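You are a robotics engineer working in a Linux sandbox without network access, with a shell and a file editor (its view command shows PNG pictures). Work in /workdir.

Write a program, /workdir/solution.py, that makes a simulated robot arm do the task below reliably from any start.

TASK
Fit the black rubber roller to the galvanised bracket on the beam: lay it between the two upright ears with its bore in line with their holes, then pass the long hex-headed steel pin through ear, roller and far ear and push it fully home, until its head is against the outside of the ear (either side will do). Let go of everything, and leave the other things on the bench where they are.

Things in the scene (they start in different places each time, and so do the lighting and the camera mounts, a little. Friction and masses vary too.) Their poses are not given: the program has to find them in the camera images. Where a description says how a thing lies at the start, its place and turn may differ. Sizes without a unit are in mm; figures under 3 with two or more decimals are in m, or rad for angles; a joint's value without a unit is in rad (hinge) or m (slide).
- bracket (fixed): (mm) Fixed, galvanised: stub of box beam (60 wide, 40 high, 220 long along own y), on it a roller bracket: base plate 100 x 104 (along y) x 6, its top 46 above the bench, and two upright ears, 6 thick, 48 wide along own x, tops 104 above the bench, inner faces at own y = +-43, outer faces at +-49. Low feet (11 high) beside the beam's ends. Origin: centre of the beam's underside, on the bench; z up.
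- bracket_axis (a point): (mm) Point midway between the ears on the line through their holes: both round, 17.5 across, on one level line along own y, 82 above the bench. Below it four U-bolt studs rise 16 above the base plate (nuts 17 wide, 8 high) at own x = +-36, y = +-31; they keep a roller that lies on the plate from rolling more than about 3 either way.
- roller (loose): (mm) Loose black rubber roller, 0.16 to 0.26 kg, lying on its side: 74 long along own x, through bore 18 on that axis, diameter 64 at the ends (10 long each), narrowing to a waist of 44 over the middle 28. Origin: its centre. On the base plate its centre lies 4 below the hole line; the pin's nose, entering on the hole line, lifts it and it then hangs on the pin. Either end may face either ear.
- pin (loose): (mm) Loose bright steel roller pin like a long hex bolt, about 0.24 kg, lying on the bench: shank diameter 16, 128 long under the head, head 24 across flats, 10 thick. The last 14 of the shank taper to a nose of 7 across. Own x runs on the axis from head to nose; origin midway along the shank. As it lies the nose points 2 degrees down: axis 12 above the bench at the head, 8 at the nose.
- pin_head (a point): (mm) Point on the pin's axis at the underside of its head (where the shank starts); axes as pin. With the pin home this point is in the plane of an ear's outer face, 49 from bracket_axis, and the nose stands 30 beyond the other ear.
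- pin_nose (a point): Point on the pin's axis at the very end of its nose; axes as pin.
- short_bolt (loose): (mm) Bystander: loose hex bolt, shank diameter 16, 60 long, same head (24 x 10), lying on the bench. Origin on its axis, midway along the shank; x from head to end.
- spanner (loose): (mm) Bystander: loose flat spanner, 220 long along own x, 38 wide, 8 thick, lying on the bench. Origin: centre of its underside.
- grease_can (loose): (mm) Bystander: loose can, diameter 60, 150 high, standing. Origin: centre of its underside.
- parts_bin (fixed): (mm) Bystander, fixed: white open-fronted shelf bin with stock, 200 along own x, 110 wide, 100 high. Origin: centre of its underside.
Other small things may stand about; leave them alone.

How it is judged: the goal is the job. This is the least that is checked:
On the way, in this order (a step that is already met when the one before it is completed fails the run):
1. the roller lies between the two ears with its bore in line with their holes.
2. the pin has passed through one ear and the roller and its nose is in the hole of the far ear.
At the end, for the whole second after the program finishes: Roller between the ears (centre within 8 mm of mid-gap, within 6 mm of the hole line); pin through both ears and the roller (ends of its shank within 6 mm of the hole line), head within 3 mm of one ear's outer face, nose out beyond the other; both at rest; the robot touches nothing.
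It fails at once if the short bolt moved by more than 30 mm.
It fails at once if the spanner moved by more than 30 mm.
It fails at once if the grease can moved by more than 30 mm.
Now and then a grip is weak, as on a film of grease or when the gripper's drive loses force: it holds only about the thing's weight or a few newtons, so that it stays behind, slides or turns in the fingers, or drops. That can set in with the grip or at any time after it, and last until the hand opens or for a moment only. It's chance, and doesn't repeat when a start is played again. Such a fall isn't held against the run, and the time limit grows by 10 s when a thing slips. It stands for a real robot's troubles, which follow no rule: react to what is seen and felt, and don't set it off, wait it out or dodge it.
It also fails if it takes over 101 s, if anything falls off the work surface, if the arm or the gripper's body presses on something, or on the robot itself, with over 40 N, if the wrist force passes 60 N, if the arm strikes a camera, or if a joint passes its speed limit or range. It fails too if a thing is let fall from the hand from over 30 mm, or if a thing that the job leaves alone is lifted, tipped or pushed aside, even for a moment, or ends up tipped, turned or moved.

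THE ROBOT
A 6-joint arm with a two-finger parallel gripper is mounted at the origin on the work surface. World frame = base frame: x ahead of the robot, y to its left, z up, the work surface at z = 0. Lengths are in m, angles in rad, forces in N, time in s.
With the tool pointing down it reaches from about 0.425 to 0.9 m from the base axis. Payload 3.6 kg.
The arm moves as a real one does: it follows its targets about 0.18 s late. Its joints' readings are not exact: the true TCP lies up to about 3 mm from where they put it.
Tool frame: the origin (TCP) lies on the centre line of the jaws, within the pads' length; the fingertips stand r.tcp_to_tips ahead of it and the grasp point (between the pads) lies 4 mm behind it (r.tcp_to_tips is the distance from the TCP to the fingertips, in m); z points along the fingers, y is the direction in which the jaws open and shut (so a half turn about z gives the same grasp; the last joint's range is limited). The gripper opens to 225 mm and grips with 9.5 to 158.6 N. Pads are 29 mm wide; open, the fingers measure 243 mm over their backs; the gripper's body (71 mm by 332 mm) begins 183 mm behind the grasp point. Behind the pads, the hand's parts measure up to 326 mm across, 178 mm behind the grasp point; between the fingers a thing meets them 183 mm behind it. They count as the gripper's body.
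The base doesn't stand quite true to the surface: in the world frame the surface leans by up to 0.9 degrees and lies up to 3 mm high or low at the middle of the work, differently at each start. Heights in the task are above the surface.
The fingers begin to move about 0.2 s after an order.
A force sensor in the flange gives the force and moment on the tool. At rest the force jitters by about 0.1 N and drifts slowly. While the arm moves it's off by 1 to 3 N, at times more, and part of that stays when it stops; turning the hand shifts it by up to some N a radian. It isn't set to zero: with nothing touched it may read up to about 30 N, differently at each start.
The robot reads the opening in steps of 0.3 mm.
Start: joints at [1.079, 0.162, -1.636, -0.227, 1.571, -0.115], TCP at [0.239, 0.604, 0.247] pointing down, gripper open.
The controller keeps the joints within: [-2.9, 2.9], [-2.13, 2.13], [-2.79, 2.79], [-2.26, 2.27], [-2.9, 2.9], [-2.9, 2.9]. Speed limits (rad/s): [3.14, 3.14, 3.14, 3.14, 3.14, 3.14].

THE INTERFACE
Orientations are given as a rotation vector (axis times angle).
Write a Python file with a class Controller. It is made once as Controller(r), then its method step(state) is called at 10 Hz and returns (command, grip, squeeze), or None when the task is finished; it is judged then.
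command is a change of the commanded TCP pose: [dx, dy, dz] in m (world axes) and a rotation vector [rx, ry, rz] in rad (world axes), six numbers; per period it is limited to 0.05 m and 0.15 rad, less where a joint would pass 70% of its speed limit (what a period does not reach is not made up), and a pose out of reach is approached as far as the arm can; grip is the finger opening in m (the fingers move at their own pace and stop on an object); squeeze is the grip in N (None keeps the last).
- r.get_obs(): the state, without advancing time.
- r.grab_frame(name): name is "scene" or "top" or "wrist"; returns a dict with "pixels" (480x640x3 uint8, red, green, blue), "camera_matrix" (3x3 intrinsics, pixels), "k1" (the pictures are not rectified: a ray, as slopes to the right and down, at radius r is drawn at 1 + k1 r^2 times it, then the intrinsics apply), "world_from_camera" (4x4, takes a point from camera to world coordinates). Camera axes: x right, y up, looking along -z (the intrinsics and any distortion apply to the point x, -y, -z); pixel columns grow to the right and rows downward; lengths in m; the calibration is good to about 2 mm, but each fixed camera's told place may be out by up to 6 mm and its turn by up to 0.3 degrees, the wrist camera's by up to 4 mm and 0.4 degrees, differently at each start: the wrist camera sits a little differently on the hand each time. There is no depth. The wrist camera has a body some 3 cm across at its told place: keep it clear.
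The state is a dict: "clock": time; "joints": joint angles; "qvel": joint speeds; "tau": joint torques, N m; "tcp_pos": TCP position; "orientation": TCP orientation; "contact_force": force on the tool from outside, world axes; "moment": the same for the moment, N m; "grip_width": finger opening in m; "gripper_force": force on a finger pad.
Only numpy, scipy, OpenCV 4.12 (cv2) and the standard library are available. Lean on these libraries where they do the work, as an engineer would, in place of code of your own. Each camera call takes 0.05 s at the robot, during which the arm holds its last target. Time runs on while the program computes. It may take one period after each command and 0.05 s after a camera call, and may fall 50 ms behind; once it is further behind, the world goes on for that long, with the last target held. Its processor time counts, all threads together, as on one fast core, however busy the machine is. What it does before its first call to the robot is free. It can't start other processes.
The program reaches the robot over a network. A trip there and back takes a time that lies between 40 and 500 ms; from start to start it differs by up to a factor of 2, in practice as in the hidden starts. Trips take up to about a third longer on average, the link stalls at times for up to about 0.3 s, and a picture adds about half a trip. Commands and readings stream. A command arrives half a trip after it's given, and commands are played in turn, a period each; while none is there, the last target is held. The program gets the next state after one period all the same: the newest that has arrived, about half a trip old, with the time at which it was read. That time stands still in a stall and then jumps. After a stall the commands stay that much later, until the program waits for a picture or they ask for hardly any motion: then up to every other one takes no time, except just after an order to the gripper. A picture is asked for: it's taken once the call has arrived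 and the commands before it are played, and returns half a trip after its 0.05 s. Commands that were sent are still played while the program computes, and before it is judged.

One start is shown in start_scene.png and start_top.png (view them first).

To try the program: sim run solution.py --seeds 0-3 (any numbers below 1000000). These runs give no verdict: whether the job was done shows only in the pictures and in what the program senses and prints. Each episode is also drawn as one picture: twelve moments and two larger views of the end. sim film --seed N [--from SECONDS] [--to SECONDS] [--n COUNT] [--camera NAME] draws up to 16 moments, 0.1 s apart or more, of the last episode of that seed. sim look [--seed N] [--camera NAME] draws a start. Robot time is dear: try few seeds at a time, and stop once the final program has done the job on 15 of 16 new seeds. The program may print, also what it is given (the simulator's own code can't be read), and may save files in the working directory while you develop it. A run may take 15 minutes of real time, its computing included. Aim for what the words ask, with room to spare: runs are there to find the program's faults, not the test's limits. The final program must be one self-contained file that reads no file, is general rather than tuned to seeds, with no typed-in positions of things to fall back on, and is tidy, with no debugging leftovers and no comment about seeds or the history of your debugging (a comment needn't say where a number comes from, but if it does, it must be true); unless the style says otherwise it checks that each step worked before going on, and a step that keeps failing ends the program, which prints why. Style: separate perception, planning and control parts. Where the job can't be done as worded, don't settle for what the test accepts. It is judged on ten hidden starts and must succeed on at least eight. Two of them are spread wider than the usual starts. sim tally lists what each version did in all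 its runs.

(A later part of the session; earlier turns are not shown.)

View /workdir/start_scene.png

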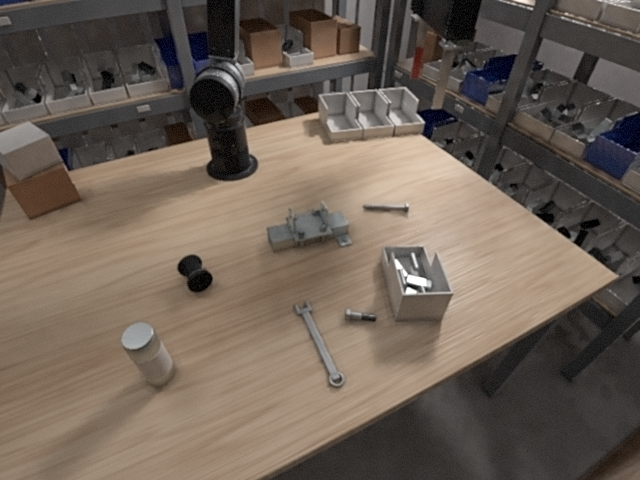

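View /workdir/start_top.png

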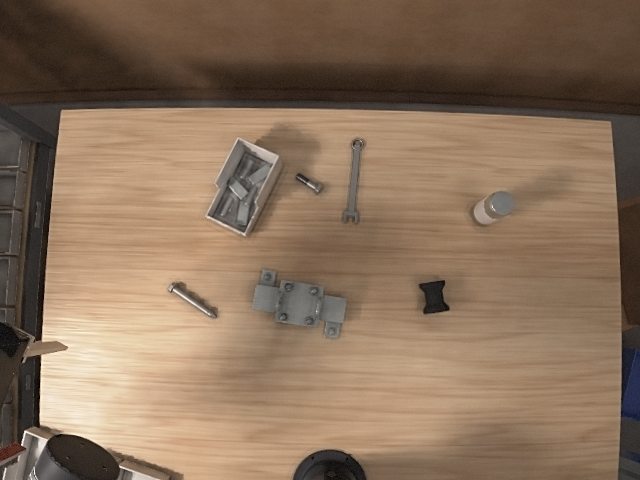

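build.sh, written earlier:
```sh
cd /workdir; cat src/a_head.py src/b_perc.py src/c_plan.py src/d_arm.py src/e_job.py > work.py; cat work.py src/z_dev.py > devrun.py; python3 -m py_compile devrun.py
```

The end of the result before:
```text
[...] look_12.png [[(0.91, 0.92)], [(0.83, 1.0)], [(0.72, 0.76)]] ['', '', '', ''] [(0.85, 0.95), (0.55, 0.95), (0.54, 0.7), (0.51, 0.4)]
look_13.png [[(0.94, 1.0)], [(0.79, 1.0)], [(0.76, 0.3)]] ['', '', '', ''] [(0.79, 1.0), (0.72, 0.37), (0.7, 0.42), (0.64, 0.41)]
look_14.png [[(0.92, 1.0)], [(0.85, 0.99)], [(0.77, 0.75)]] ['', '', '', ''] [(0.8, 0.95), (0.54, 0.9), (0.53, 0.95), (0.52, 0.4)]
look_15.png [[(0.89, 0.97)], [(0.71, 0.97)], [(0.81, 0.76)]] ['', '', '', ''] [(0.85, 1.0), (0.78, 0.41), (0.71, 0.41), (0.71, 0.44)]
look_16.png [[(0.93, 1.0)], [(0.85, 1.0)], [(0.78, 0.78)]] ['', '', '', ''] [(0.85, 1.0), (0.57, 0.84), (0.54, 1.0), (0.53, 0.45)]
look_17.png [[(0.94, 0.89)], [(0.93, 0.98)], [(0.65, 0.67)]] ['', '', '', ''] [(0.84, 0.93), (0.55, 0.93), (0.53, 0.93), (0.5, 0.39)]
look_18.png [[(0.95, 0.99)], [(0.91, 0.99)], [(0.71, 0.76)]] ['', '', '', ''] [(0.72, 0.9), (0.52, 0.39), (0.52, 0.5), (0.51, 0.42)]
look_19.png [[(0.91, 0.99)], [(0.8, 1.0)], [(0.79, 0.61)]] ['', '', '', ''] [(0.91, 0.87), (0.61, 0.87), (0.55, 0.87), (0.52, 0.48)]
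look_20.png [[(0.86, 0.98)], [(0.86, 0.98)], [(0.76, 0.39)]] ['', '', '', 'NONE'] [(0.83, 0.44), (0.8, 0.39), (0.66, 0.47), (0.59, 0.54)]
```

```bash
cd /workdir && cat > t8.py <<'E'
from dev import *
import sys
L=pickle.load(open('data/p2.pkl','rb')); top=L[0][2]
src=open('src/b_perc.py').read().replace("        rank = ","        LOG.append((guess,fit,match))\n        rank = ")
LOG=[]
exec(open('src/a_head.py').read()+src)
ims=[]
for n in sys.argv[1:]:
    f=dict(top); f['pixels']=cv2.imread(n)[...,::-1]; v=View(f); out=[]
    for part in (BRACKET_PART,ROLLER_PART,SPANNER_PART,PIN_PART):
        LOG.clear(); r=search(part,v)
        if r is not None: v.hide(part.model,r,3)
    im=f['pixels'][...,::-1].copy(); g=cv2.cvtColor((v.grey*255).astype(np.uint8),cv2.COLOR_GRAY2BGR)
    for G,fit,m in LOG:
        a,b=v.project(transform(G,[[-.07,0,0],[.07,0,0]])).astype(int); 
        for I in (im,g): cv2.line(I,tuple(a),tuple(b),(0,0,255)); cv2.putText(I,'%.2f %.2f'%(m,fit.support),tuple(a),0,.4,(0,255,0))
    ims+=[im,g]
tile(ims,2)
E
python3 t8.py pics/look_20.png pics/look_6.png pics/look_15.png
```

View /workdir/m.png

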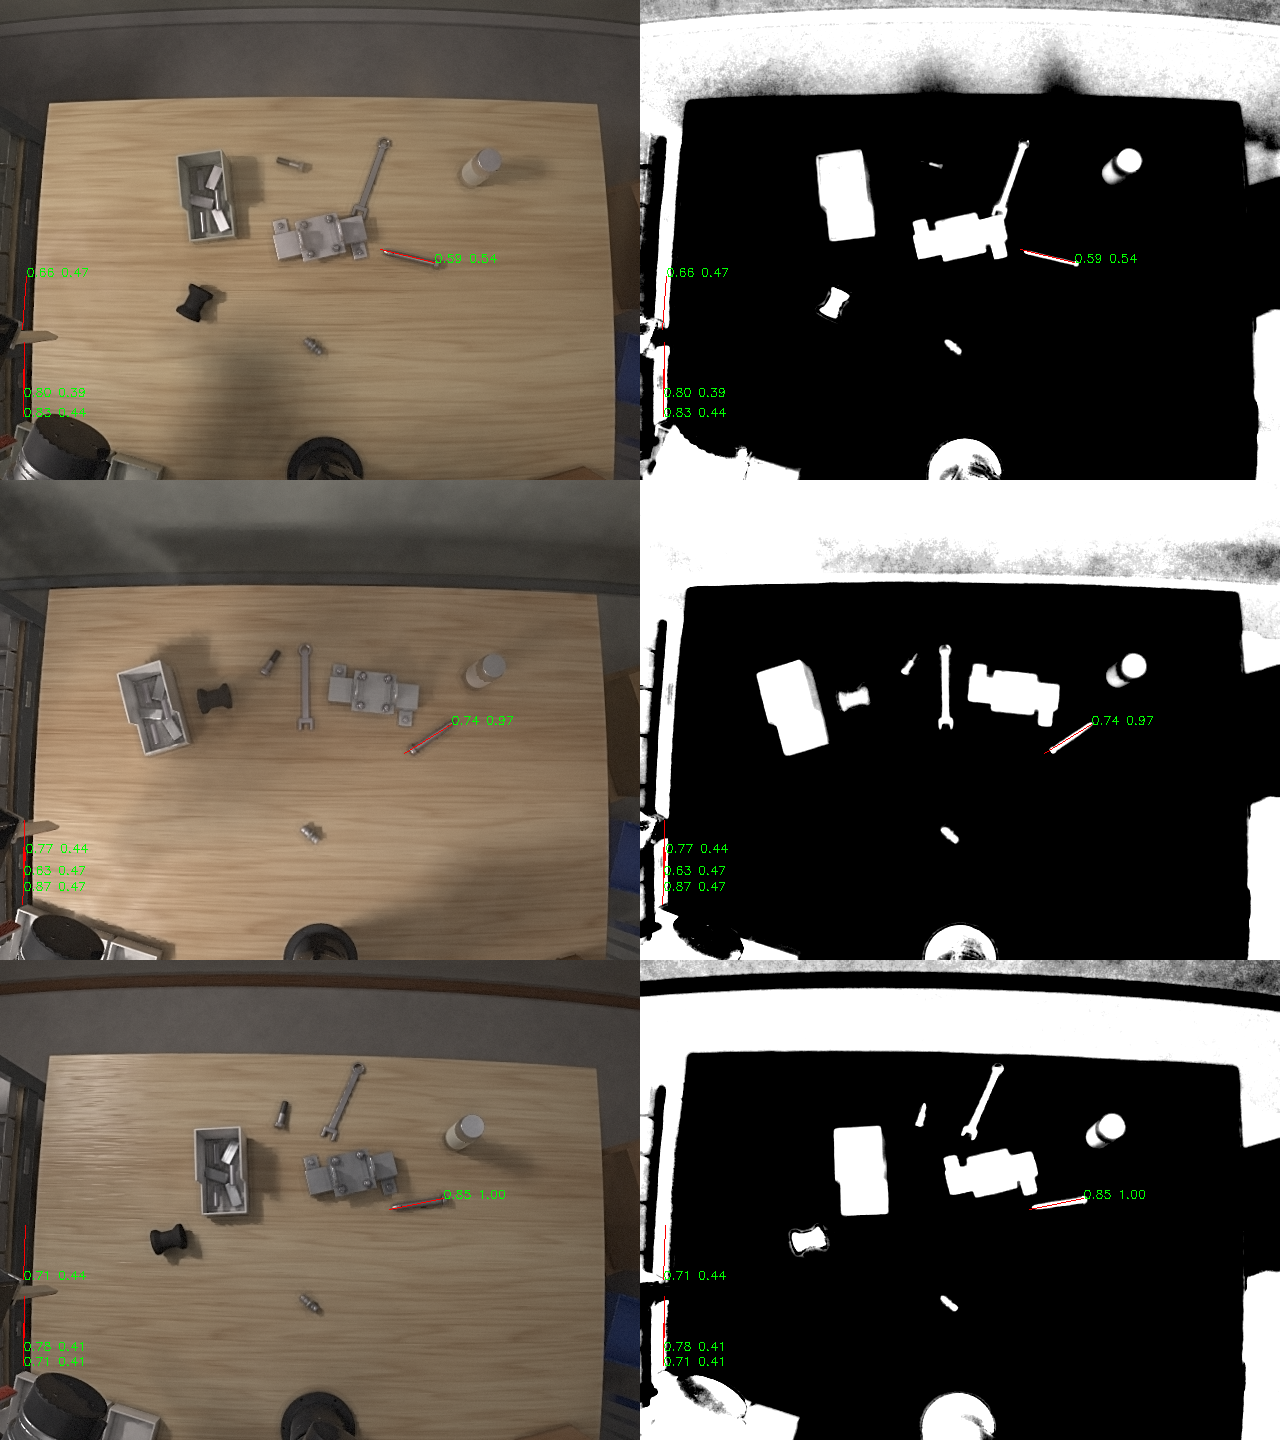

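```bash
cd /workdir && python3 - <<'E'
def rep(s,a,b):
    assert a in s,a
    return s.replace(a,b)
p='src/b_perc.py'; s=open(p).read()
a=s[s.index("    def wood(self):"):s.index("# A contrast takes")]
b='''    def bench(self):
        """For each pixel, 1 within the outline of the largest patch that has the colour of wood."""
        wood = ((self.rgb[..., 0] - self.rgb[..., 2] > 20) & (self.rgb[..., 1] > 60)).astype(np.uint8)
        patches, _ = cv2.findContours(cv2.erode(wood, np.ones((7, 7))), cv2.RETR_EXTERNAL, cv2.CHAIN_APPROX_SIMPLE)
        bench = np.zeros_like(wood)
        if patches:
            cv2.fillConvexPoly(bench, cv2.convexHull(max(patches, key=cv2.contourArea)), 1)
        return bench


'''
s=s.replace(a,b)
s=rep(s,"""    on_bench = cv2.blur(sample(view.wood, uv), (45, 45)) > 0.15
    score = scores.max(0) * on_bench * (np.hypot(x - centre[0], y - centre[1]) < radius) * (np.hypot(x, y) > 0.3)
""","""    within_bounds = (np.hypot(x - centre[0], y - centre[1]) < radius) & (np.hypot(x, y) > 0.3)
    score = scores.max(0) * sample(view.bench, uv) * within_bounds
""")
open(p,'w').write(s)
E
for i in $(seq 100 159); do p=$(sim look --seed $i --camera top | awk '{print $2}'); cp $p pics/top_$i.png; done; python3 t7.py pics/look_20.png pics/look_6.png pics/top_*.png
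```

```text
look_20.png [[(0.86, 0.98)], [(0.86, 0.98)], [(0.71, 0.38)]] ['', '', '', 'NONE'] [(0.75, 0.42), (0.66, 0.47), (0.59, 0.54), (0.53, 0.45)]
look_6.png [[(0.93, 0.91)], [(0.91, 1.0)], [(0.81, 0.8)]] ['', '', '', ''] [(0.74, 0.97), (0.69, 0.47), (0.58, 0.47), (0.53, 0.4)]
top_100.png [[(0.89, 1.0)], [(0.86, 1.0)], [(0.71, 0.75)]] ['', '', '', ''] [(0.63, 0.56), (0.52, 0.45), (0.51, 0.42), (0.48, 0.46)]
top_101.png [[(0.94, 0.92)], [(0.93, 0.98)], [(0.77, 0.75)]] ['', '', '', ''] [(0.7, 0.98), (0.53, 0.43), (0.52, 0.49), (0.51, 0.78)]
top_102.png [[(0.93, 0.99)], [(0.86, 1.0)], [(0.73, 0.73)]] ['', '', '', ''] [(0.77, 0.89), (0.54, 0.45), (0.51, 0.41), (0.49, 0.85)]
top_103.png [[(0.89, 0.88)], [(0.86, 1.0)], [(0.73, 0.73)]] ['', '', '', ''] [(0.64, 0.83), (0.54, 0.46), (0.53, 0.43), (0.5, 0.42)]
top_104.png [[(0.94, 1.0)], [(0.8, 0.99)], [(0.77, 0.74)]] ['', '', '', ''] [(0.7, 0.41), (0.68, 0.47), (0.63, 0.9), (0.54, 0.43)]
top_105.png [[(0.92, 0.99)], [(0.88, 1.0)], [(0.71, 0.74)]] ['', '', '', ''] [(0.78, 0.98), (0.54, 0.98), (0.52, 0.42), (0.52, 0.48)]
top_106.png [[(0.9, 0.88)], [(0.87, 0.97)], [(0.76, 0.68)]] ['', '', '', ''] [(0.77, 0.87), (0.52, 0.47), (0.51, 0.42), (0.5, 0.53)]
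top_107.png [[(0.94, 1.0)], [(0.87, 1.0)], [(0.8, 0.78)]] ['', '', '', ''] [(0.88, 0.64), (0.59, 0.64), (0.56, 0.61), (0.52, 0.46)]
top_108.png [[(0.92, 0.97)], [(0.95, 1.0)], [(0.79, 0.77)]] ['', '', '', ''] [(0.9, 0.98), (0.59, 0.92), (0.57, 0.41), (0.55, 0.97)]
top_109.png [[(0.92, 0.97)], [(0.71, 0.99)], [(0.81, 0.68)]] ['', '', '', ''] [(0.86, 0.98), (0.57, 0.83), (0.54, 0.98), (0.54, 0.45)]
top_110.png [[(0.93, 0.88)], [(0.85, 1.0)], [(0.76, 0.77)]] ['', '', '', ''] [(0.81, 1.0), (0.56, 1.0), (0.53, 0.89), (0.52, 0.41)]
top_111.png [[(0.91, 0.97)], [(0.92, 1.0)], [(0.77, 0.74)]] ['', '', '', ''] [(0.79, 0.89), (0.55, 0.89), (0.53, 0.84), (0.52, 0.4)]
top_112.png [[(0.93, 1.0)], [(0.89, 0.98)], [(0.71, 0.77)]] ['', '', '', ''] [(0.75, 0.95), (0.54, 0.45), (0.51, 0.49), (0.5, 0.42)]
top_113.png [[(0.92, 0.99)], [(0.9, 0.94)], [(0.76, 0.7)]] ['', '', '', ''] [(0.75, 0.9), (0.53, 0.93), (0.51, 0.45), (0.51, 0.39)]
top_114.png [[(0.9, 0.94)], [(0.82, 1.0)], [(0.84, 0.77)]] ['', '', '', ''] [(0.9, 0.89), (0.62, 0.89), (0.58, 0.9), (0.54, 0.44)]
top_115.png [[(0.91, 0.89)], [(0.83, 1.0)], [(0.77, 0.77)]] ['', '', '', ''] [(0.85, 0.98), (0.54, 0.47), (0.54, 1.0), (0.52, 0.97)]
top_116.png [[(0.87, 0.93)], [(0.47, 0.2)], [(0.68, 0.69)]] ['', 'NONE', '', ''] [(0.62, 0.65), (0.53, 0.41), (0.53, 0.44), (0.5, 0.47)]
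top_117.png [[(0.95, 0.97)], [(0.89, 1.0)], [(0.78, 0.82)]] ['', '', '', ''] [(0.86, 0.97), (0.61, 0.84), (0.56, 0.97), (0.53, 0.39)]
top_118.png [[(0.89, 0.94)], [(0.95, 1.0)], [(0.74, 0.67)]] ['', '', '', ''] [(0.63, 0.63), (0.5, 0.44), (0.5, 0.45), (0.48, 0.46)]
top_119.png [[(0.91, 0.97)], [(0.86, 1.0)], [(0.79, 0.72)]] ['', '', '', ''] [(0.86, 0.97), (0.63, 0.95), (0.6, 0.97), (0.52, 0.44)]
top_120.png [[(0.91, 0.99)], [(0.87, 1.0)], [(0.75, 0.76)]] ['', '', '', ''] [(0.82, 0.95), (0.6, 0.85), (0.52, 0.37), (0.5, 0.95)]
top_121.png [[(0.91, 1.0)], [(0.86, 1.0)], [(0.65, 0.66)]] ['', '', '', ''] [(0.73, 0.92), (0.53, 0.9), (0.51, 0.41), (0.51, 0.44)]
top_122.png [[(0.89, 0.91)], [(0.88, 0.89)], [(0.72, 0.73)]] ['', '', '', ''] [(0.8, 0.95), (0.52, 0.87), (0.52, 0.95), (0.49, 0.37)]
top_123.png [[(0.92, 1.0)], [(0.89, 1.0)], [(0.77, 0.74)]] ['', '', '', ''] [(0.8, 0.98), (0.61, 0.98), (0.57, 0.92), (0.55, 0.44)]
top_124.png [[(0.92, 0.92)], [(0.74, 0.97)], [(0.75, 0.71)]] ['', '', '', ''] [(0.85, 1.0), (0.56, 1.0), (0.56, 1.0), (0.52, 0.48)]
top_125.png [[(0.91, 0.9)], [(0.88, 1.0)], [(0.68, 0.69)]] ['', '', '', ''] [(0.78, 1.0), (0.52, 0.46), (0.51, 0.88), (0.51, 0.44)]
top_126.png [[(0.88, 0.99)], [(0.93, 1.0)], [(0.76, 0.77)]] ['', '', '', ''] [(0.81, 0.92), (0.56, 0.85), (0.53, 0.46), (0.51, 0.43)]
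top_127.png [[(0.94, 0.98)], [(0.86, 1.0)], [(0.79, 0.77)]] ['', '', '', ''] [(0.8, 0.97), (0.62, 0.44), (0.58, 0.44), (0.53, 0.46)]
top_128.png [[(0.92, 0.99)], [(0.91, 1.0)], [(0.74, 0.75)]] ['', '', '', ''] [(0.79, 0.89), (0.53, 0.89), (0.53, 0.48), (0.52, 0.4)]
top_129.png [[(0.93, 0.98)], [(0.87, 1.0)], [(0.74, 0.7)]] ['', '', '', ''] [(0.87, 0.97), (0.61, 0.92), (0.55, 0.97), (0.52, 0.46)]
top_130.png [[(0.92, 0.97)], [(0.81, 1.0)], [(0.76, 0.76)]] ['', '', '', ''] [(0.73, 0.88), (0.52, 0.8), (0.49, 0.38), (0.48, 0.41)]
top_131.png [[(0.92, 0.89)], [(0.83, 1.0)], [(0.7, 0.63)]] ['', '', '', ''] [(0.87, 0.82), (0.6, 0.84), (0.56, 0.84), (0.51, 0.45)]
top_132.png [[(0.94, 0.99)], [(0.84, 1.0)], [(0.73, 0.77)]] ['', '', '', ''] [(0.69, 0.92), (0.49, 0.8), (0.49, 0.44), (0.45, 0.44)]
top_133.png [[(0.92, 0.99)], [(0.92, 1.0)], [(0.73, 0.76)]] ['', '', '', ''] [(0.77, 0.87), (0.56, 0.85), (0.52, 0.25), (0.5, 0.41)]
top_134.png [[(0.92, 0.99)], [(0.8, 1.0)], [(0.75, 0.72)]] ['', '', '', ''] [(0.92, 0.92), (0.62, 0.39), (0.61, 0.36), (0.6, 0.92)]
top_135.png [[(0.88, 0.92)], [(0.85, 1.0)], [(0.78, 0.72)]] ['', '', '', ''] [(0.83, 0.8), (0.56, 0.8), (0.55, 0.72), (0.52, 0.31)]
top_136.png [[(0.94, 0.99)], [(0.89, 1.0)], [(0.75, 0.73)]] ['', '', '', ''] [(0.77, 0.97), (0.54, 0.41), (0.52, 0.44), (0.52, 0.46)]
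top_137.png [[(0.89, 0.92)], [(0.88, 0.98)], [(0.7, 0.7)]] ['', '', '', ''] [(0.73, 0.93), (0.52, 0.89), (0.5, 0.45), (0.48, 0.31)]
top_138.png [[(0.92, 0.99)], [(0.67, 1.0)], [(0.73, 0.73)]] ['', '', '', ''] [(0.74, 0.92), (0.52, 0.5), (0.52, 0.38), (0.52, 0.92)]
top_139.png [[(0.91, 0.99)], [(0.86, 1.0)], [(0.75, 0.76)]] ['', '', '', ''] [(0.74, 0.9), (0.51, 0.43), (0.51, 0.46), (0.5, 0.85)]
top_140.png [[(0.87, 0.87)], [(0.9, 0.98)], [(0.78, 0.75)]] ['', '', '', ''] [(0.8, 0.93), (0.55, 0.47), (0.53, 0.74), (0.52, 0.4)]
top_141.png [[(0.93, 0.98)], [(0.89, 1.0)], [(0.81, 0.79)]] ['', '', '', ''] [(0.89, 1.0), (0.57, 1.0), (0.57, 1.0), (0.51, 0.47)]
top_142.png [[(0.89, 0.81)], [(0.84, 0.98)], [(0.78, 0.65)]] ['', '', '', ''] [(0.86, 0.98), (0.58, 0.98), (0.58, 0.97), (0.55, 0.49)]
top_143.png [[(0.92, 0.97)], [(0.81, 1.0)], [(0.77, 0.78)]] ['', '', '', ''] [(0.81, 1.0), (0.56, 0.9), (0.54, 0.41), (0.54, 0.44)]
top_144.png [[(0.91, 0.92)], [(0.9, 1.0)], [(0.65, 0.68)]] ['', '', '', ''] [(0.86, 0.41), (0.79, 0.45), (0.78, 0.98), (0.76, 0.42)]
top_145.png [[(0.89, 0.86)], [(0.93, 1.0)], [(0.75, 0.75)]] ['', '', '', ''] [(0.87, 0.97), (0.59, 0.97), (0.55, 0.65), (0.53, 0.47)]
top_146.png [[(0.94, 0.99)], [(0.93, 1.0)], [(0.72, 0.73)]] ['', '', '', ''] [(0.8, 1.0), (0.56, 0.86), (0.54, 1.0), (0.52, 0.4)]
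top_147.png [[(0.92, 0.97)], [(0.92, 0.98)], [(0.76, 0.71)]] ['', '', '', ''] [(0.81, 1.0), (0.55, 1.0), (0.54, 1.0), (0.52, 0.39)]
top_148.png [[(0.94, 0.99)], [(0.93, 1.0)], [(0.75, 0.72)]] ['', '', '', ''] [(0.84, 0.98), (0.57, 0.98), (0.53, 0.87), (0.53, 0.44)]
top_149.png [[(0.93, 0.99)], [(0.93, 1.0)], [(0.73, 0.59)]] ['', '', '', ''] [(0.67, 0.95), (0.54, 0.44), (0.53, 0.42), (0.52, 0.4)]
top_150.png [[(0.92, 0.96)], [(0.84, 0.98)], [(0.79, 0.72)]] ['', '', '', ''] [(0.88, 1.0), (0.79, 0.4), (0.62, 0.44), (0.57, 0.77)]
top_151.png [[(0.89, 0.98)], [(0.86, 1.0)], [(0.74, 0.78)]] ['', '', '', ''] [(0.77, 0.93), (0.52, 0.37), (0.51, 0.84), (0.49, 0.43)]
top_152.png [[(0.91, 0.99)], [(0.9, 0.98)], [(0.73, 0.71)]] ['', '', '', ''] [(0.89, 1.0), (0.6, 1.0), (0.57, 0.65), (0.52, 0.41)]
top_153.png [[(0.93, 0.95)], [(0.84, 0.97)], [(0.69, 0.74)]] ['', '', '', ''] [(0.83, 0.95), (0.55, 0.95), (0.52, 0.9), (0.49, 0.45)]
top_154.png [[(0.93, 1.0)], [(0.84, 1.0)], [(0.76, 0.76)]] ['', '', '', ''] [(0.9, 0.9), (0.61, 0.41), (0.59, 0.78), (0.56, 0.24)]
top_155.png [[(0.87, 0.97)], [(0.87, 1.0)], [(0.79, 0.73)]] ['', '', '', ''] [(0.78, 1.0), (0.54, 0.5), (0.53, 0.4), (0.53, 0.49)]
top_156.png [[(0.91, 0.95)], [(0.93, 0.99)], [(0.77, 0.75)]] ['', '', '', ''] [(0.86, 0.95), (0.56, 0.8), (0.53, 0.44), (0.52, 0.95)]
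top_157.png [[(0.94, 0.99)], [(0.95, 1.0)], [(0.76, 0.74)]] ['', '', '', ''] [(0.76, 0.98), (0.62, 0.42), (0.54, 0.48), (0.53, 0.42)]
top_158.png [[(0.92, 0.91)], [(0.86, 0.99)], [(0.67, 0.69)]] ['', '', '', ''] [(0.74, 0.95), (0.52, 0.42), (0.48, 0.58), (0.47, 0.44)]
top_159.png [[(0.92, 0.99)], [(0.82, 1.0)], [(0.67, 0.72)]] ['', '', '', ''] [(0.83, 0.93), (0.56, 0.87), (0.53, 0.47), (0.51, 0.93)]
```

```bash
cd /workdir && cat > t8.py <<'E'
from dev import *
import sys
L=pickle.load(open('data/p2.pkl','rb')); top=L[0][2]
src=open('src/b_perc.py').read().replace("        rank = ","        LOG.append((guess,fit,match))\n        rank = ")
LOG=[]
exec(open('src/a_head.py').read()+src)
ims=[]
for n in sys.argv[1:]:
    f=dict(top); f['pixels']=cv2.imread(n)[...,::-1]; v=View(f); out=[]
    for part in (BRACKET_PART,ROLLER_PART,SPANNER_PART,PIN_PART):
        LOG.clear(); r=search(part,v)
        if r is not None: v.hide(part.model,r,3)
    im=f['pixels'][...,::-1].copy(); g=(np.dstack([v.grey,v.black,v.bench*.4])*255).astype(np.uint8)
    for G,fit,m in LOG:
        a,b=v.project(transform(G,[[-.07,0,0],[.07,0,0]])).astype(int); 
        for I in (im,): cv2.line(I,tuple(a),tuple(b),(0,0,255)); cv2.putText(I,'%.2f %.2f'%(m,fit.support),tuple(a),0,.4,(0,255,0))
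    ims+=[im,g]
tile(ims,2)
E
python3 t8.py pics/top_116.png pics/top_144.png pics/top_107.png
```

View /workdir/m.png

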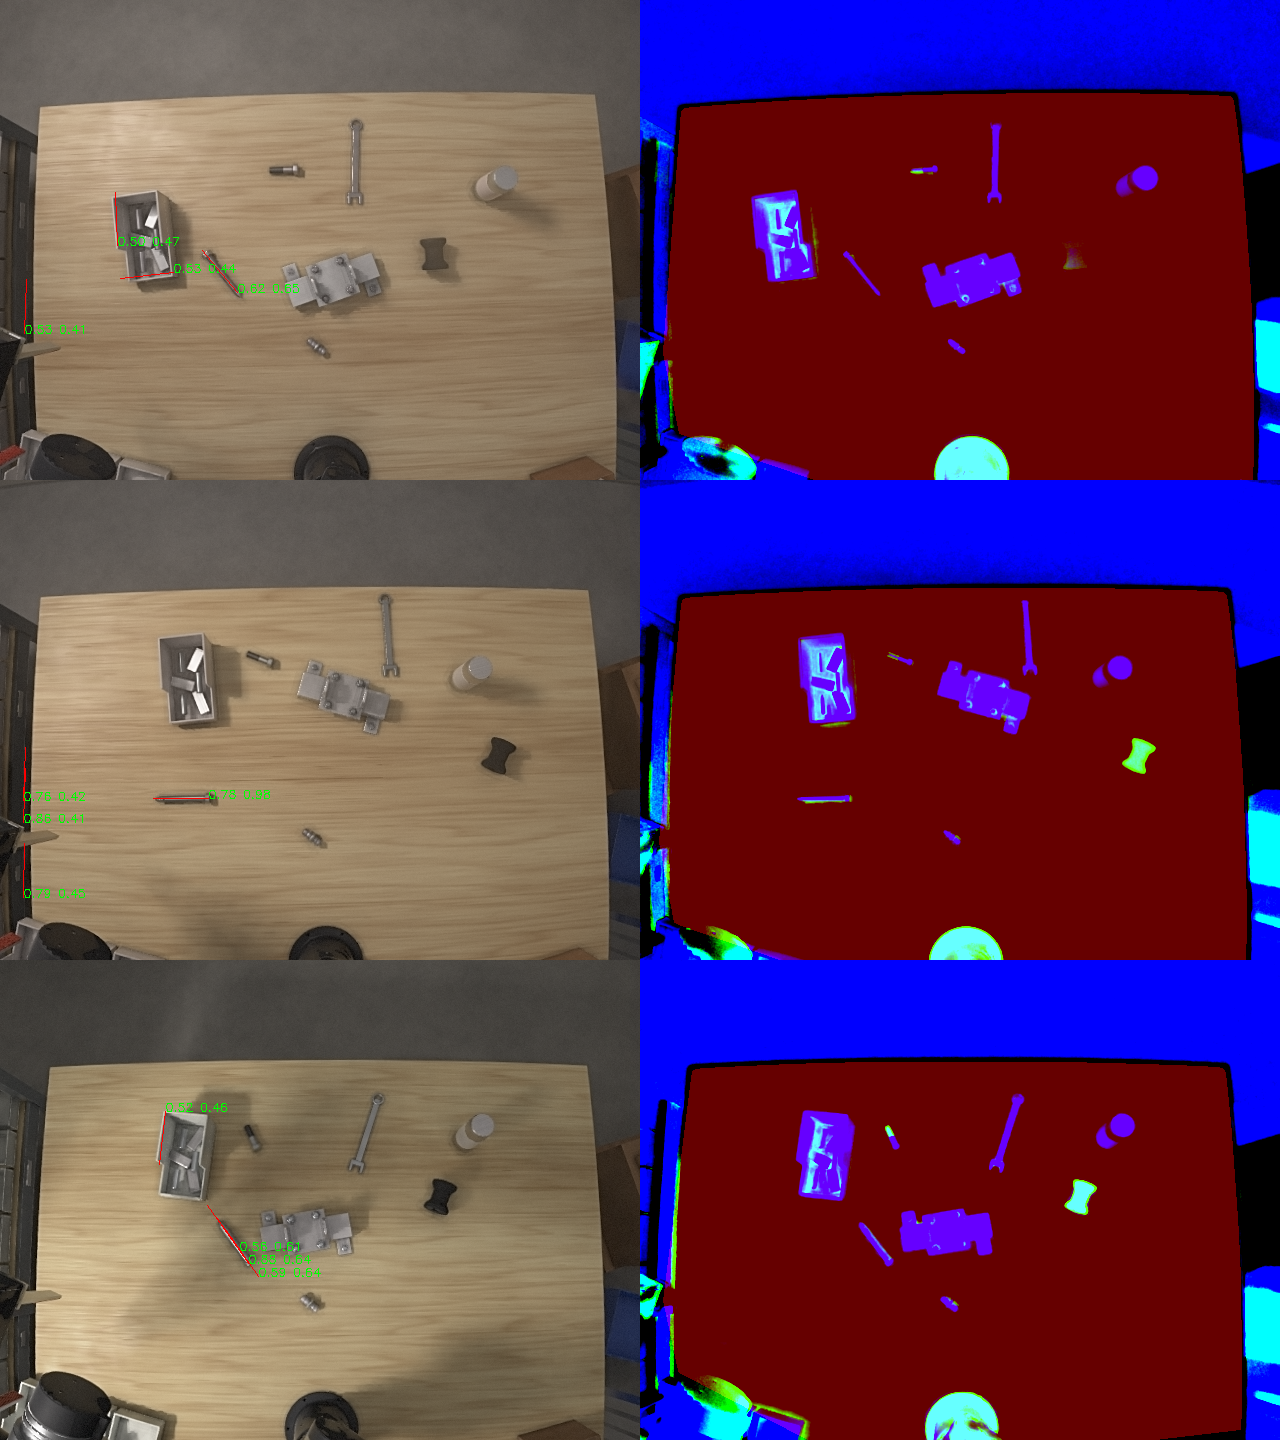

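```bash
cd /workdir && python3 - <<'E'
def rep(s,a,b):
    assert a in s,a
    return s.replace(a,b)
p='src/b_perc.py'; s=open(p).read()
s=rep(s,"np.ones((7, 7))), cv2.RETR_EXTERNAL, cv2.CHAIN_APPROX_SIMPLE)","np.ones((17, 17))), cv2.RETR_EXTERNAL, cv2.CHAIN_APPROX_SIMPLE)")
s=rep(s,'''1 where it is black rubber and 0 on wood and steel."""''','''1 where it is as dark as rubber with a sheen on it, 0 on lit wood and steel."""''')
s=rep(s,"np.clip((0.55 - light / np.maximum(surroundings(light), 90)) / 0.15, 0, 1)","np.clip((0.75 - light / np.maximum(surroundings(light), 90)) / 0.3, 0, 1)")
s=rep(s,"(view.black < 0.5)","(view.black < 0.9)")
s=rep(s,"min(1.5 * lightest + 15, 110)","min(1.5 * lightest + 15, 135)")
s=rep(s,"if fit.support > 0.55 and rank","if fit.support > 0.52 and rank")
open(p,'w').write(s)
E
sed -i 's/support > 0.55 and rank/support > 0.52 and rank/g' t7.py; sed -i 's/print(n\[5:\].*/print(n[5:],out[1],out[2][0],out[3])/' t7.py; python3 t7.py pics/look_20.png pics/look_6.png pics/top_*.png | awk 'NR<26 || /NONE/'; sh build.sh;  sim run devrun.py --seeds 41; sim run devrun.py --seeds 116
```

```text
look_20.png ('', [(0.7, 0.98), (0.56, 0.33), (0.49, 0.38), 0.43])  ('', [(0.59, 0.54), (0.52, 0.46), (0.48, 0.42), (0.48, 0.45)])
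look_6.png ('', [(0.77, 1.0), 0.45])  ('', [(0.74, 0.97), (0.53, 0.4), (0.53, 0.48), (0.52, 0.84)])
top_100.png ('', [(0.87, 1.0), 0.43])  ('', [(0.63, 0.56), (0.52, 0.45), (0.51, 0.42), (0.48, 0.46)])
top_101.png ('', [(0.84, 0.97), (0.48, 0.44), (0.48, 0.5), 0.41])  ('', [(0.7, 0.98), (0.53, 0.43), (0.52, 0.49), (0.51, 0.78)])
top_102.png ('', [(0.83, 1.0), (0.52, 0.43), (0.5, 0.45), 0.4])  ('', [(0.77, 0.89), (0.54, 0.45), (0.51, 0.41), (0.49, 0.85)])
top_103.png ('', [(0.77, 1.0), (0.49, 0.57), (0.46, 0.21), (0.45, 0.41)])  ('', [(0.64, 0.83), (0.54, 0.46), (0.53, 0.43), (0.5, 0.42)])
top_104.png ('', [(0.68, 0.99), (0.59, 0.35), (0.48, 0.33), 0.44])  ('', [(0.63, 0.9), (0.54, 0.43), (0.52, 0.45), (0.51, 0.42)])
top_105.png ('', [(0.79, 1.0), (0.5, 0.35), (0.47, 0.46), (0.47, 0.26)])  ('', [(0.78, 0.98), (0.54, 0.98), (0.52, 0.42), (0.52, 0.48)])
top_106.png ('', [(0.76, 0.97), (0.57, 0.35), (0.47, 0.4), 0.41])  ('', [(0.77, 0.87), (0.52, 0.47), (0.51, 0.42), (0.49, 0.83)])
top_107.png ('', [(0.85, 1.0), (0.48, 0.15), (0.47, 0.39), (0.45, 0.35)])  ('', [(0.88, 0.64), (0.59, 0.64), (0.56, 0.61), (0.52, 0.46)])
top_108.png ('', [(0.86, 1.0), (0.56, 0.36), (0.46, 0.44), 0.42])  ('', [(0.9, 0.98), (0.59, 0.92), (0.55, 0.97), (0.53, 0.38)])
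top_109.png ('', [(0.61, 0.99), (0.55, 0.35), (0.52, 0.23), (0.48, 0.32)])  ('', [(0.86, 0.98), (0.57, 0.83), (0.54, 0.98), (0.54, 0.45)])
top_110.png ('', [(0.73, 1.0), (0.54, 0.42), (0.52, 0.17), (0.46, 0.35)])  ('', [(0.81, 1.0), (0.56, 1.0), (0.53, 0.89), (0.52, 0.41)])
top_111.png ('', [(0.81, 1.0), 0.45])  ('', [(0.79, 0.89), (0.55, 0.89), (0.53, 0.84), (0.52, 0.4)])
top_112.png ('', [(0.8, 0.98), (0.52, 0.35), (0.47, 0.4), 0.36])  ('', [(0.75, 0.95), (0.54, 0.45), (0.5, 0.42), (0.5, 0.38)])
top_113.png ('', [(0.86, 0.95), (0.49, 0.32), 0.45])  ('', [(0.75, 0.9), (0.53, 0.93), (0.51, 0.45), (0.51, 0.39)])
top_114.png ('', [(0.67, 1.0), (0.47, 0.34), 0.4])  ('', [(0.9, 0.89), (0.62, 0.89), (0.58, 0.9), (0.54, 0.44)])
top_115.png ('', [(0.76, 1.0), (0.52, 0.42), 0.43])  ('', [(0.85, 0.98), (0.54, 0.47), (0.54, 1.0), (0.52, 0.97)])
top_116.png ('', [(0.64, 0.72), (0.47, 0.39), (0.46, 0.42), 0.36])  ('', [(0.62, 0.65), (0.53, 0.44), (0.5, 0.47), (0.5, 0.47)])
top_117.png ('', [(0.78, 1.0), (0.45, 0.32), 0.45])  ('', [(0.86, 0.97), (0.61, 0.84), (0.56, 0.97), (0.53, 0.39)])
top_118.png ('', [(0.91, 1.0), (0.49, 0.26), (0.45, 0.3), 0.43])  ('', [(0.63, 0.63), (0.5, 0.44), (0.5, 0.45), (0.48, 0.46)])
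top_119.png ('', [(0.8, 1.0), 0.41])  ('', [(0.86, 0.97), (0.63, 0.95), (0.6, 0.97), (0.52, 0.44)])
top_120.png ('', [(0.79, 1.0), (0.55, 0.37), (0.51, 0.34), (0.46, 0.43)])  ('', [(0.82, 0.95), (0.6, 0.85), (0.52, 0.37), (0.5, 0.95)])
top_121.png ('', [(0.8, 1.0), (0.47, 0.35), 0.42])  ('', [(0.73, 0.92), (0.53, 0.9), (0.51, 0.41), (0.51, 0.44)])
top_122.png ('', [(0.79, 0.89), (0.56, 0.21), (0.52, 0.36), 0.39])  ('', [(0.8, 0.95), (0.52, 0.87), (0.52, 0.95), (0.49, 0.37)])
seed 41: ran (70.47 s, 1.72 s of it while the program computed)
  peaks (forces smoothed over 0.04 s; joint_speed as a share of its limit): {'wrist_N': 16.88, 'joint_speed': 0.49}
  printed:
    side -1  {'bracket': [569.95, 17.31, 0.0, 0.0, 0.0, 13.19], 'roller': [411.01, 318.77, 32.0, 0.0, 0.0, 151.97], 'spanner': [714.24, -109.76, 0.0, 0.0, 0.0, 160.1], 'pin': [525.37, -202.41, 10.0, -0.0, 1.9, 76.8]}
    measure_bracket 0.0-7.3 peak 6N 
    pick_roller 7.3-16.8 peak 5N 
    lay_roller 16.8-25.0 peak 17N 
    pick_pin 27.1-37.8 peak 6N 
    bring_pin 37.8-41.1 peak 2N 
    gauge_nose 41.1-46.2 peak 4N 
    advance_pin 47.4-57.9 peak 8N 0.097
    push_head 57.9-66.0 peak 13N 0.128
    drive_pin_home 57.9-66.0 peak 13N 
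    Done: the pin is home through both ears and the roller.
    data/r_571_10.pkl
seed 41 drawn, picture: /workdir/pics/film_61_41.png
1 run
seed 116: ran (2.31 s, 0.68 s of it while the program computed)
  peaks (forces smoothed over 0.04 s; joint_speed as a share of its limit): {'wrist_N': 0.3, 'joint_speed': 0.0}
  printed:
    Stopped: the top camera shows no pin.
    side None  {'bracket': [467.34, -10.04, 0.0, 0.0, 0.0, 17.88], 'roller': [521.21, -258.26, 32.0, 0.0, 0.0, 1.89], 'spanner': [766.62, -78.53, 0.0, 0.0, 0.0, 176.42]}
    data/r_467_10.pkl
1 run
```

```bash
cd /workdir && python3 - <<'E'
def rep(s,a,b):
    assert a in s,a
    return s.replace(a,b)
p='src/b_perc.py'; s=open(p).read()
s=rep(s,"""        fit = fit_outline(model, part.contrast, head_first(fit.pose, views[0]), views, in_plane, (4, 2, 2))
""","""        spot, girth = head_first(fit.pose, views[0])
        model = [transform(part.lying, piece * (1, girth, girth)) for piece in part.model]
        fit = fit_outline(model, part.contrast, spot, views, in_plane, (5, 3, 2))
""")
s=rep(s,'''    """Turn and slide a lying pin's frame on the bench until its width matches along its length."""
''','''    """Turn and slide a lying pin's frame on the bench until its width matches along its length.

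    Also returns how thick the pin looks in this light, as a multiple of the model.
    """
''')
s=rep(s,"""    expected = np.interp(""","""    girth = np.clip(np.median(width[np.abs(along[0]) < 30 * MM]) / 13.5, 0.5, 1.2)
    expected = girth * np.interp(""")
s=rep(s,"return spot @ turn(z=flip) @ shift(x=slide)","return spot @ turn(z=flip) @ shift(x=slide), girth")
s=rep(s,"if fit.support > 0.52 and rank","if fit.support > 0.55 and rank")
s=rep(s,"if match < 0.45:","if match < 0.4:")
open(p,'w').write(s)
E
cat > t7.py <<'E'
from dev import *
import sys
L=pickle.load(open('data/p2.pkl','rb')); top=L[0][2]
src=open('src/b_perc.py').read().replace("        rank = ","        LOG.append((round(float(match),2),round(float(fit.support),2)))\n        rank = ").replace("    _, flip, slide = min(options)","    _, flip, slide = min(options); HF.append((round(float(girth),2),sorted(round(float(o[0])) for o in options)))")
LOG=[];HF=[]
exec(open('src/a_head.py').read()+src)
ims=[]
for n in sys.argv[1:]:
    f=dict(top); f['pixels']=cv2.imread(n)[...,::-1]; v=View(f); out=[]; HF.clear()
    im=f['pixels'][...,::-1].copy()
    for part in (BRACKET_PART,ROLLER_PART,SPANNER_PART,PIN_PART):
        LOG.clear(); r=search(part,v); out.append(('' if r is not None else 'NONE',list(LOG)))
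        if r is not None:
            v.hide(part.model,r,3)
            if part is not SPANNER_PART: cv2.circle(im,tuple(v.project(r[:3,3]).astype(int)),3,(0,255,0),-1)
    if r is not None: cv2.circle(im,tuple(v.project(transform(r,[[.075,0,0]]))[0].astype(int)),3,(0,0,255),-1)
    print(n[5:],[o[0] for o in out],out[3][1],HF[0]); 
    u=v.project(r[:3,3]).astype(int) if r is not None else (300,200)
    ims.append(cv2.resize(im[u[1]-40:u[1]+40,u[0]-40:u[0]+40],None,fx=2,fy=2,interpolation=cv2.INTER_CUBIC))
tile(ims,9)
E
python3 t7.py pics/look_20.png pics/look_6.png pics/top_*.png
```

View /workdir/m.png

```text
look_20.png ['', '', '', ''] [(0.59, 1.0), (0.52, 0.45), (0.48, 0.41), (0.48, 0.46)] (0.68, [117, 158])
look_6.png ['', '', '', ''] [(0.74, 0.94), (0.53, 0.39), (0.53, 0.44), (0.52, 0.84)] (0.98, [194, 238])
top_100.png ['', '', '', ''] [(0.63, 0.97), (0.52, 0.46), (0.51, 0.41), (0.48, 0.46)] (0.69, [112, 186])
top_101.png ['', '', '', ''] [(0.7, 1.0), (0.53, 0.43), (0.52, 0.48), (0.51, 0.91)] (0.81, [161, 222])
top_102.png ['', '', '', ''] [(0.77, 0.9), (0.54, 0.43), (0.51, 0.4), (0.49, 0.83)] (0.97, [170, 207])
top_103.png ['', '', '', ''] [(0.64, 0.88), (0.54, 0.47), (0.53, 0.44), (0.5, 0.41)] (0.81, [174, 201])
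top_104.png ['', '', '', ''] [(0.63, 0.95), (0.54, 0.43), (0.52, 0.45), (0.51, 0.42)] (0.78, [256, 282])
top_105.png ['', '', '', ''] [(0.78, 0.98), (0.54, 0.95), (0.52, 0.41), (0.52, 0.47)] (0.99, [146, 222])
top_106.png ['', '', '', ''] [(0.77, 0.87), (0.52, 0.44), (0.51, 0.46), (0.49, 0.83)] (0.93, [222, 254])
top_107.png ['', '', '', ''] [(0.88, 0.95), (0.59, 0.95), (0.56, 0.97), (0.52, 0.47)] (1.2, [355, 407])
top_108.png ['', '', '', ''] [(0.9, 1.0), (0.59, 1.0), (0.55, 1.0), (0.53, 0.42)] (1.2, [157, 231])
top_109.png ['', '', '', ''] [(0.86, 0.98), (0.57, 0.85), (0.54, 0.98), (0.54, 0.47)] (1.2, [213, 277])
top_110.png ['', '', '', ''] [(0.81, 0.98), (0.56, 1.0), (0.53, 1.0), (0.52, 0.41)] (1.03, [208, 272])
top_111.png ['', '', '', ''] [(0.79, 0.87), (0.55, 0.87), (0.53, 0.82), (0.52, 0.4)] (1.09, [187, 219])
top_112.png ['', '', '', ''] [(0.75, 0.97), (0.54, 0.48), (0.5, 0.43), (0.5, 0.42)] (0.94, [168, 210])
top_113.png ['', '', '', ''] [(0.75, 0.97), (0.53, 0.92), (0.51, 0.47), (0.51, 0.41)] (0.84, [131, 202])
top_114.png ['', '', '', ''] [(0.9, 0.92), (0.62, 0.93), (0.58, 0.92), (0.54, 0.43)] (1.2, [201, 305])
top_115.png ['', '', '', ''] [(0.85, 0.98), (0.54, 0.45), (0.54, 1.0), (0.52, 0.97)] (1.08, [145, 233])
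top_116.png ['', '', '', ''] [(0.62, 1.0), (0.53, 0.42), (0.5, 0.47), (0.5, 0.4)] (0.69, [159, 200])
top_117.png ['', '', '', ''] [(0.86, 0.92), (0.61, 0.82), (0.56, 0.95), (0.53, 0.39)] (1.2, [135, 238])
top_118.png ['', '', '', ''] [(0.63, 0.98), (0.5, 0.45), (0.5, 0.46), (0.48, 0.44)] (0.73, [129, 191])
top_119.png ['', '', '', ''] [(0.86, 1.0), (0.63, 0.97), (0.6, 1.0), (0.52, 0.41)] (1.2, [255, 329])
top_120.png ['', '', '', ''] [(0.82, 0.95), (0.6, 0.81), (0.52, 0.42), (0.5, 0.97)] (1.12, [229, 286])
top_121.png ['', '', '', ''] [(0.73, 0.97), (0.53, 0.97), (0.51, 0.38), (0.51, 0.45)] (0.87, [240, 273])
top_122.png ['', '', '', ''] [(0.8, 0.97), (0.52, 0.95), (0.52, 0.95), (0.49, 0.41)] (1.01, [119, 198])
top_123.png ['', '', '', ''] [(0.8, 0.98), (0.61, 0.98), (0.57, 0.9), (0.52, 0.45)] (1.0, [150, 231])
top_124.png ['', '', '', ''] [(0.85, 0.97), (0.56, 0.95), (0.56, 1.0), (0.51, 0.46)] (1.13, [184, 285])
top_125.png ['', '', '', ''] [(0.78, 1.0), (0.52, 0.47), (0.51, 0.88), (0.51, 0.42)] (0.92, [142, 228])
top_126.png ['', '', '', ''] [(0.81, 0.87), (0.56, 0.84), (0.53, 0.45), (0.51, 0.42)] (1.18, [186, 242])
top_127.png ['', '', '', ''] [(0.8, 0.95), (0.53, 0.47), (0.53, 0.42), (0.52, 0.95)] (1.08, [207, 260])
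top_128.png ['', '', '', ''] [(0.79, 0.95), (0.53, 0.88), (0.53, 0.48), (0.52, 0.42)] (1.03, [189, 228])
top_129.png ['', '', '', ''] [(0.87, 0.95), (0.61, 0.85), (0.55, 0.94), (0.52, 0.47)] (1.15, [158, 213])
top_130.png ['', '', '', ''] [(0.73, 0.9), (0.52, 0.8), (0.49, 0.4), (0.48, 0.39)] (1.01, [259, 295])
top_131.png ['', '', '', ''] [(0.87, 0.95), (0.6, 0.95), (0.56, 0.95), (0.51, 0.45)] (1.2, [238, 327])
top_132.png ['', '', '', ''] [(0.69, 0.97), (0.49, 0.8), (0.49, 0.45), (0.45, 0.42)] (0.87, [218, 248])
top_133.png ['', '', '', ''] [(0.77, 0.87), (0.56, 0.84), (0.5, 0.41), (0.49, 0.43)] (1.01, [191, 216])
top_134.png ['', '', '', ''] [(0.92, 0.94), (0.6, 0.94), (0.59, 0.69), (0.55, 0.46)] (1.2, [205, 285])
top_135.png ['', '', '', ''] [(0.83, 0.95), (0.56, 0.95), (0.55, 0.82), (0.5, 0.42)] (1.2, [275, 339])
top_136.png ['', '', '', ''] [(0.77, 1.0), (0.54, 0.4), (0.52, 0.45), (0.5, 0.44)] (0.93, [136, 211])
top_137.png ['', '', '', ''] [(0.73, 0.98), (0.52, 0.88), (0.5, 0.39), (0.48, 0.3)] (0.92, [101, 191])
top_138.png ['', '', '', ''] [(0.74, 0.92), (0.52, 0.47), (0.52, 0.43), (0.52, 0.92)] (0.96, [164, 192])
top_139.png ['', '', '', ''] [(0.74, 0.95), (0.51, 0.42), (0.51, 0.44), (0.5, 0.85)] (0.9, [176, 190])
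top_140.png ['', '', '', ''] [(0.8, 0.95), (0.55, 0.48), (0.53, 0.79), (0.52, 0.41)] (1.15, [209, 249])
top_141.png ['', '', '', ''] [(0.89, 0.98), (0.57, 0.98), (0.57, 0.97), (0.51, 0.47)] (1.2, [125, 201])
top_142.png ['', '', '', ''] [(0.86, 1.0), (0.58, 1.0), (0.58, 1.0), (0.55, 0.48)] (1.15, [156, 258])
top_143.png ['', '', '', ''] [(0.81, 1.0), (0.56, 0.72), (0.54, 0.42), (0.54, 0.46)] (0.94, [301, 378])
top_144.png ['', '', '', ''] [(0.78, 1.0), (0.53, 1.0), (0.51, 1.0), (0.49, 0.37)] (0.88, [158, 214])
top_145.png ['', '', '', ''] [(0.87, 0.97), (0.59, 0.97), (0.55, 0.17), (0.53, 0.46)] (1.2, [153, 211])
top_146.png ['', '', '', ''] [(0.8, 0.98), (0.56, 0.88), (0.54, 1.0), (0.52, 0.39)] (1.13, [222, 315])
top_147.png ['', '', '', ''] [(0.81, 0.98), (0.55, 0.95), (0.54, 1.0), (0.52, 0.41)] (1.09, [148, 254])
top_148.png ['', '', '', ''] [(0.84, 0.94), (0.57, 0.94), (0.53, 0.87), (0.53, 0.43)] (1.13, [147, 229])
top_149.png ['', '', '', ''] [(0.67, 0.98), (0.54, 0.46), (0.53, 0.44), (0.52, 0.41)] (0.78, [143, 214])
top_150.png ['', '', '', ''] [(0.88, 1.0), (0.57, 0.93), (0.56, 0.98), (0.52, 0.43)] (1.04, [176, 266])
top_151.png ['', '', '', ''] [(0.77, 0.97), (0.52, 0.44), (0.51, 0.89), (0.49, 0.45)] (0.93, [148, 241])
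top_152.png ['', '', '', ''] [(0.89, 0.97), (0.6, 0.97), (0.57, 0.55), (0.52, 0.44)] (1.18, [132, 215])
top_153.png ['', '', '', ''] [(0.83, 0.95), (0.55, 0.95), (0.52, 0.92), (0.49, 0.43)] (0.98, [115, 183])
top_154.png ['', '', '', ''] [(0.9, 0.98), (0.59, 0.98), (0.56, 0.98), (0.54, 0.5)] (1.2, [327, 404])
top_155.png ['', '', '', ''] [(0.78, 0.98), (0.54, 0.49), (0.53, 0.46), (0.53, 0.48)] (0.94, [165, 257])
top_156.png ['', '', '', ''] [(0.86, 0.9), (0.56, 0.87), (0.53, 0.43), (0.52, 0.92)] (1.2, [200, 234])
top_157.png ['', '', '', ''] [(0.76, 1.0), (0.54, 0.45), (0.53, 0.41), (0.51, 1.0)] (0.83, [186, 213])
top_158.png ['', '', '', ''] [(0.74, 0.95), (0.52, 0.42), (0.48, 0.47), (0.47, 0.42)] (0.96, [149, 190])
top_159.png ['', '', '', ''] [(0.83, 0.95), (0.56, 0.9), (0.53, 0.48), (0.51, 0.95)] (1.03, [169, 197])
```

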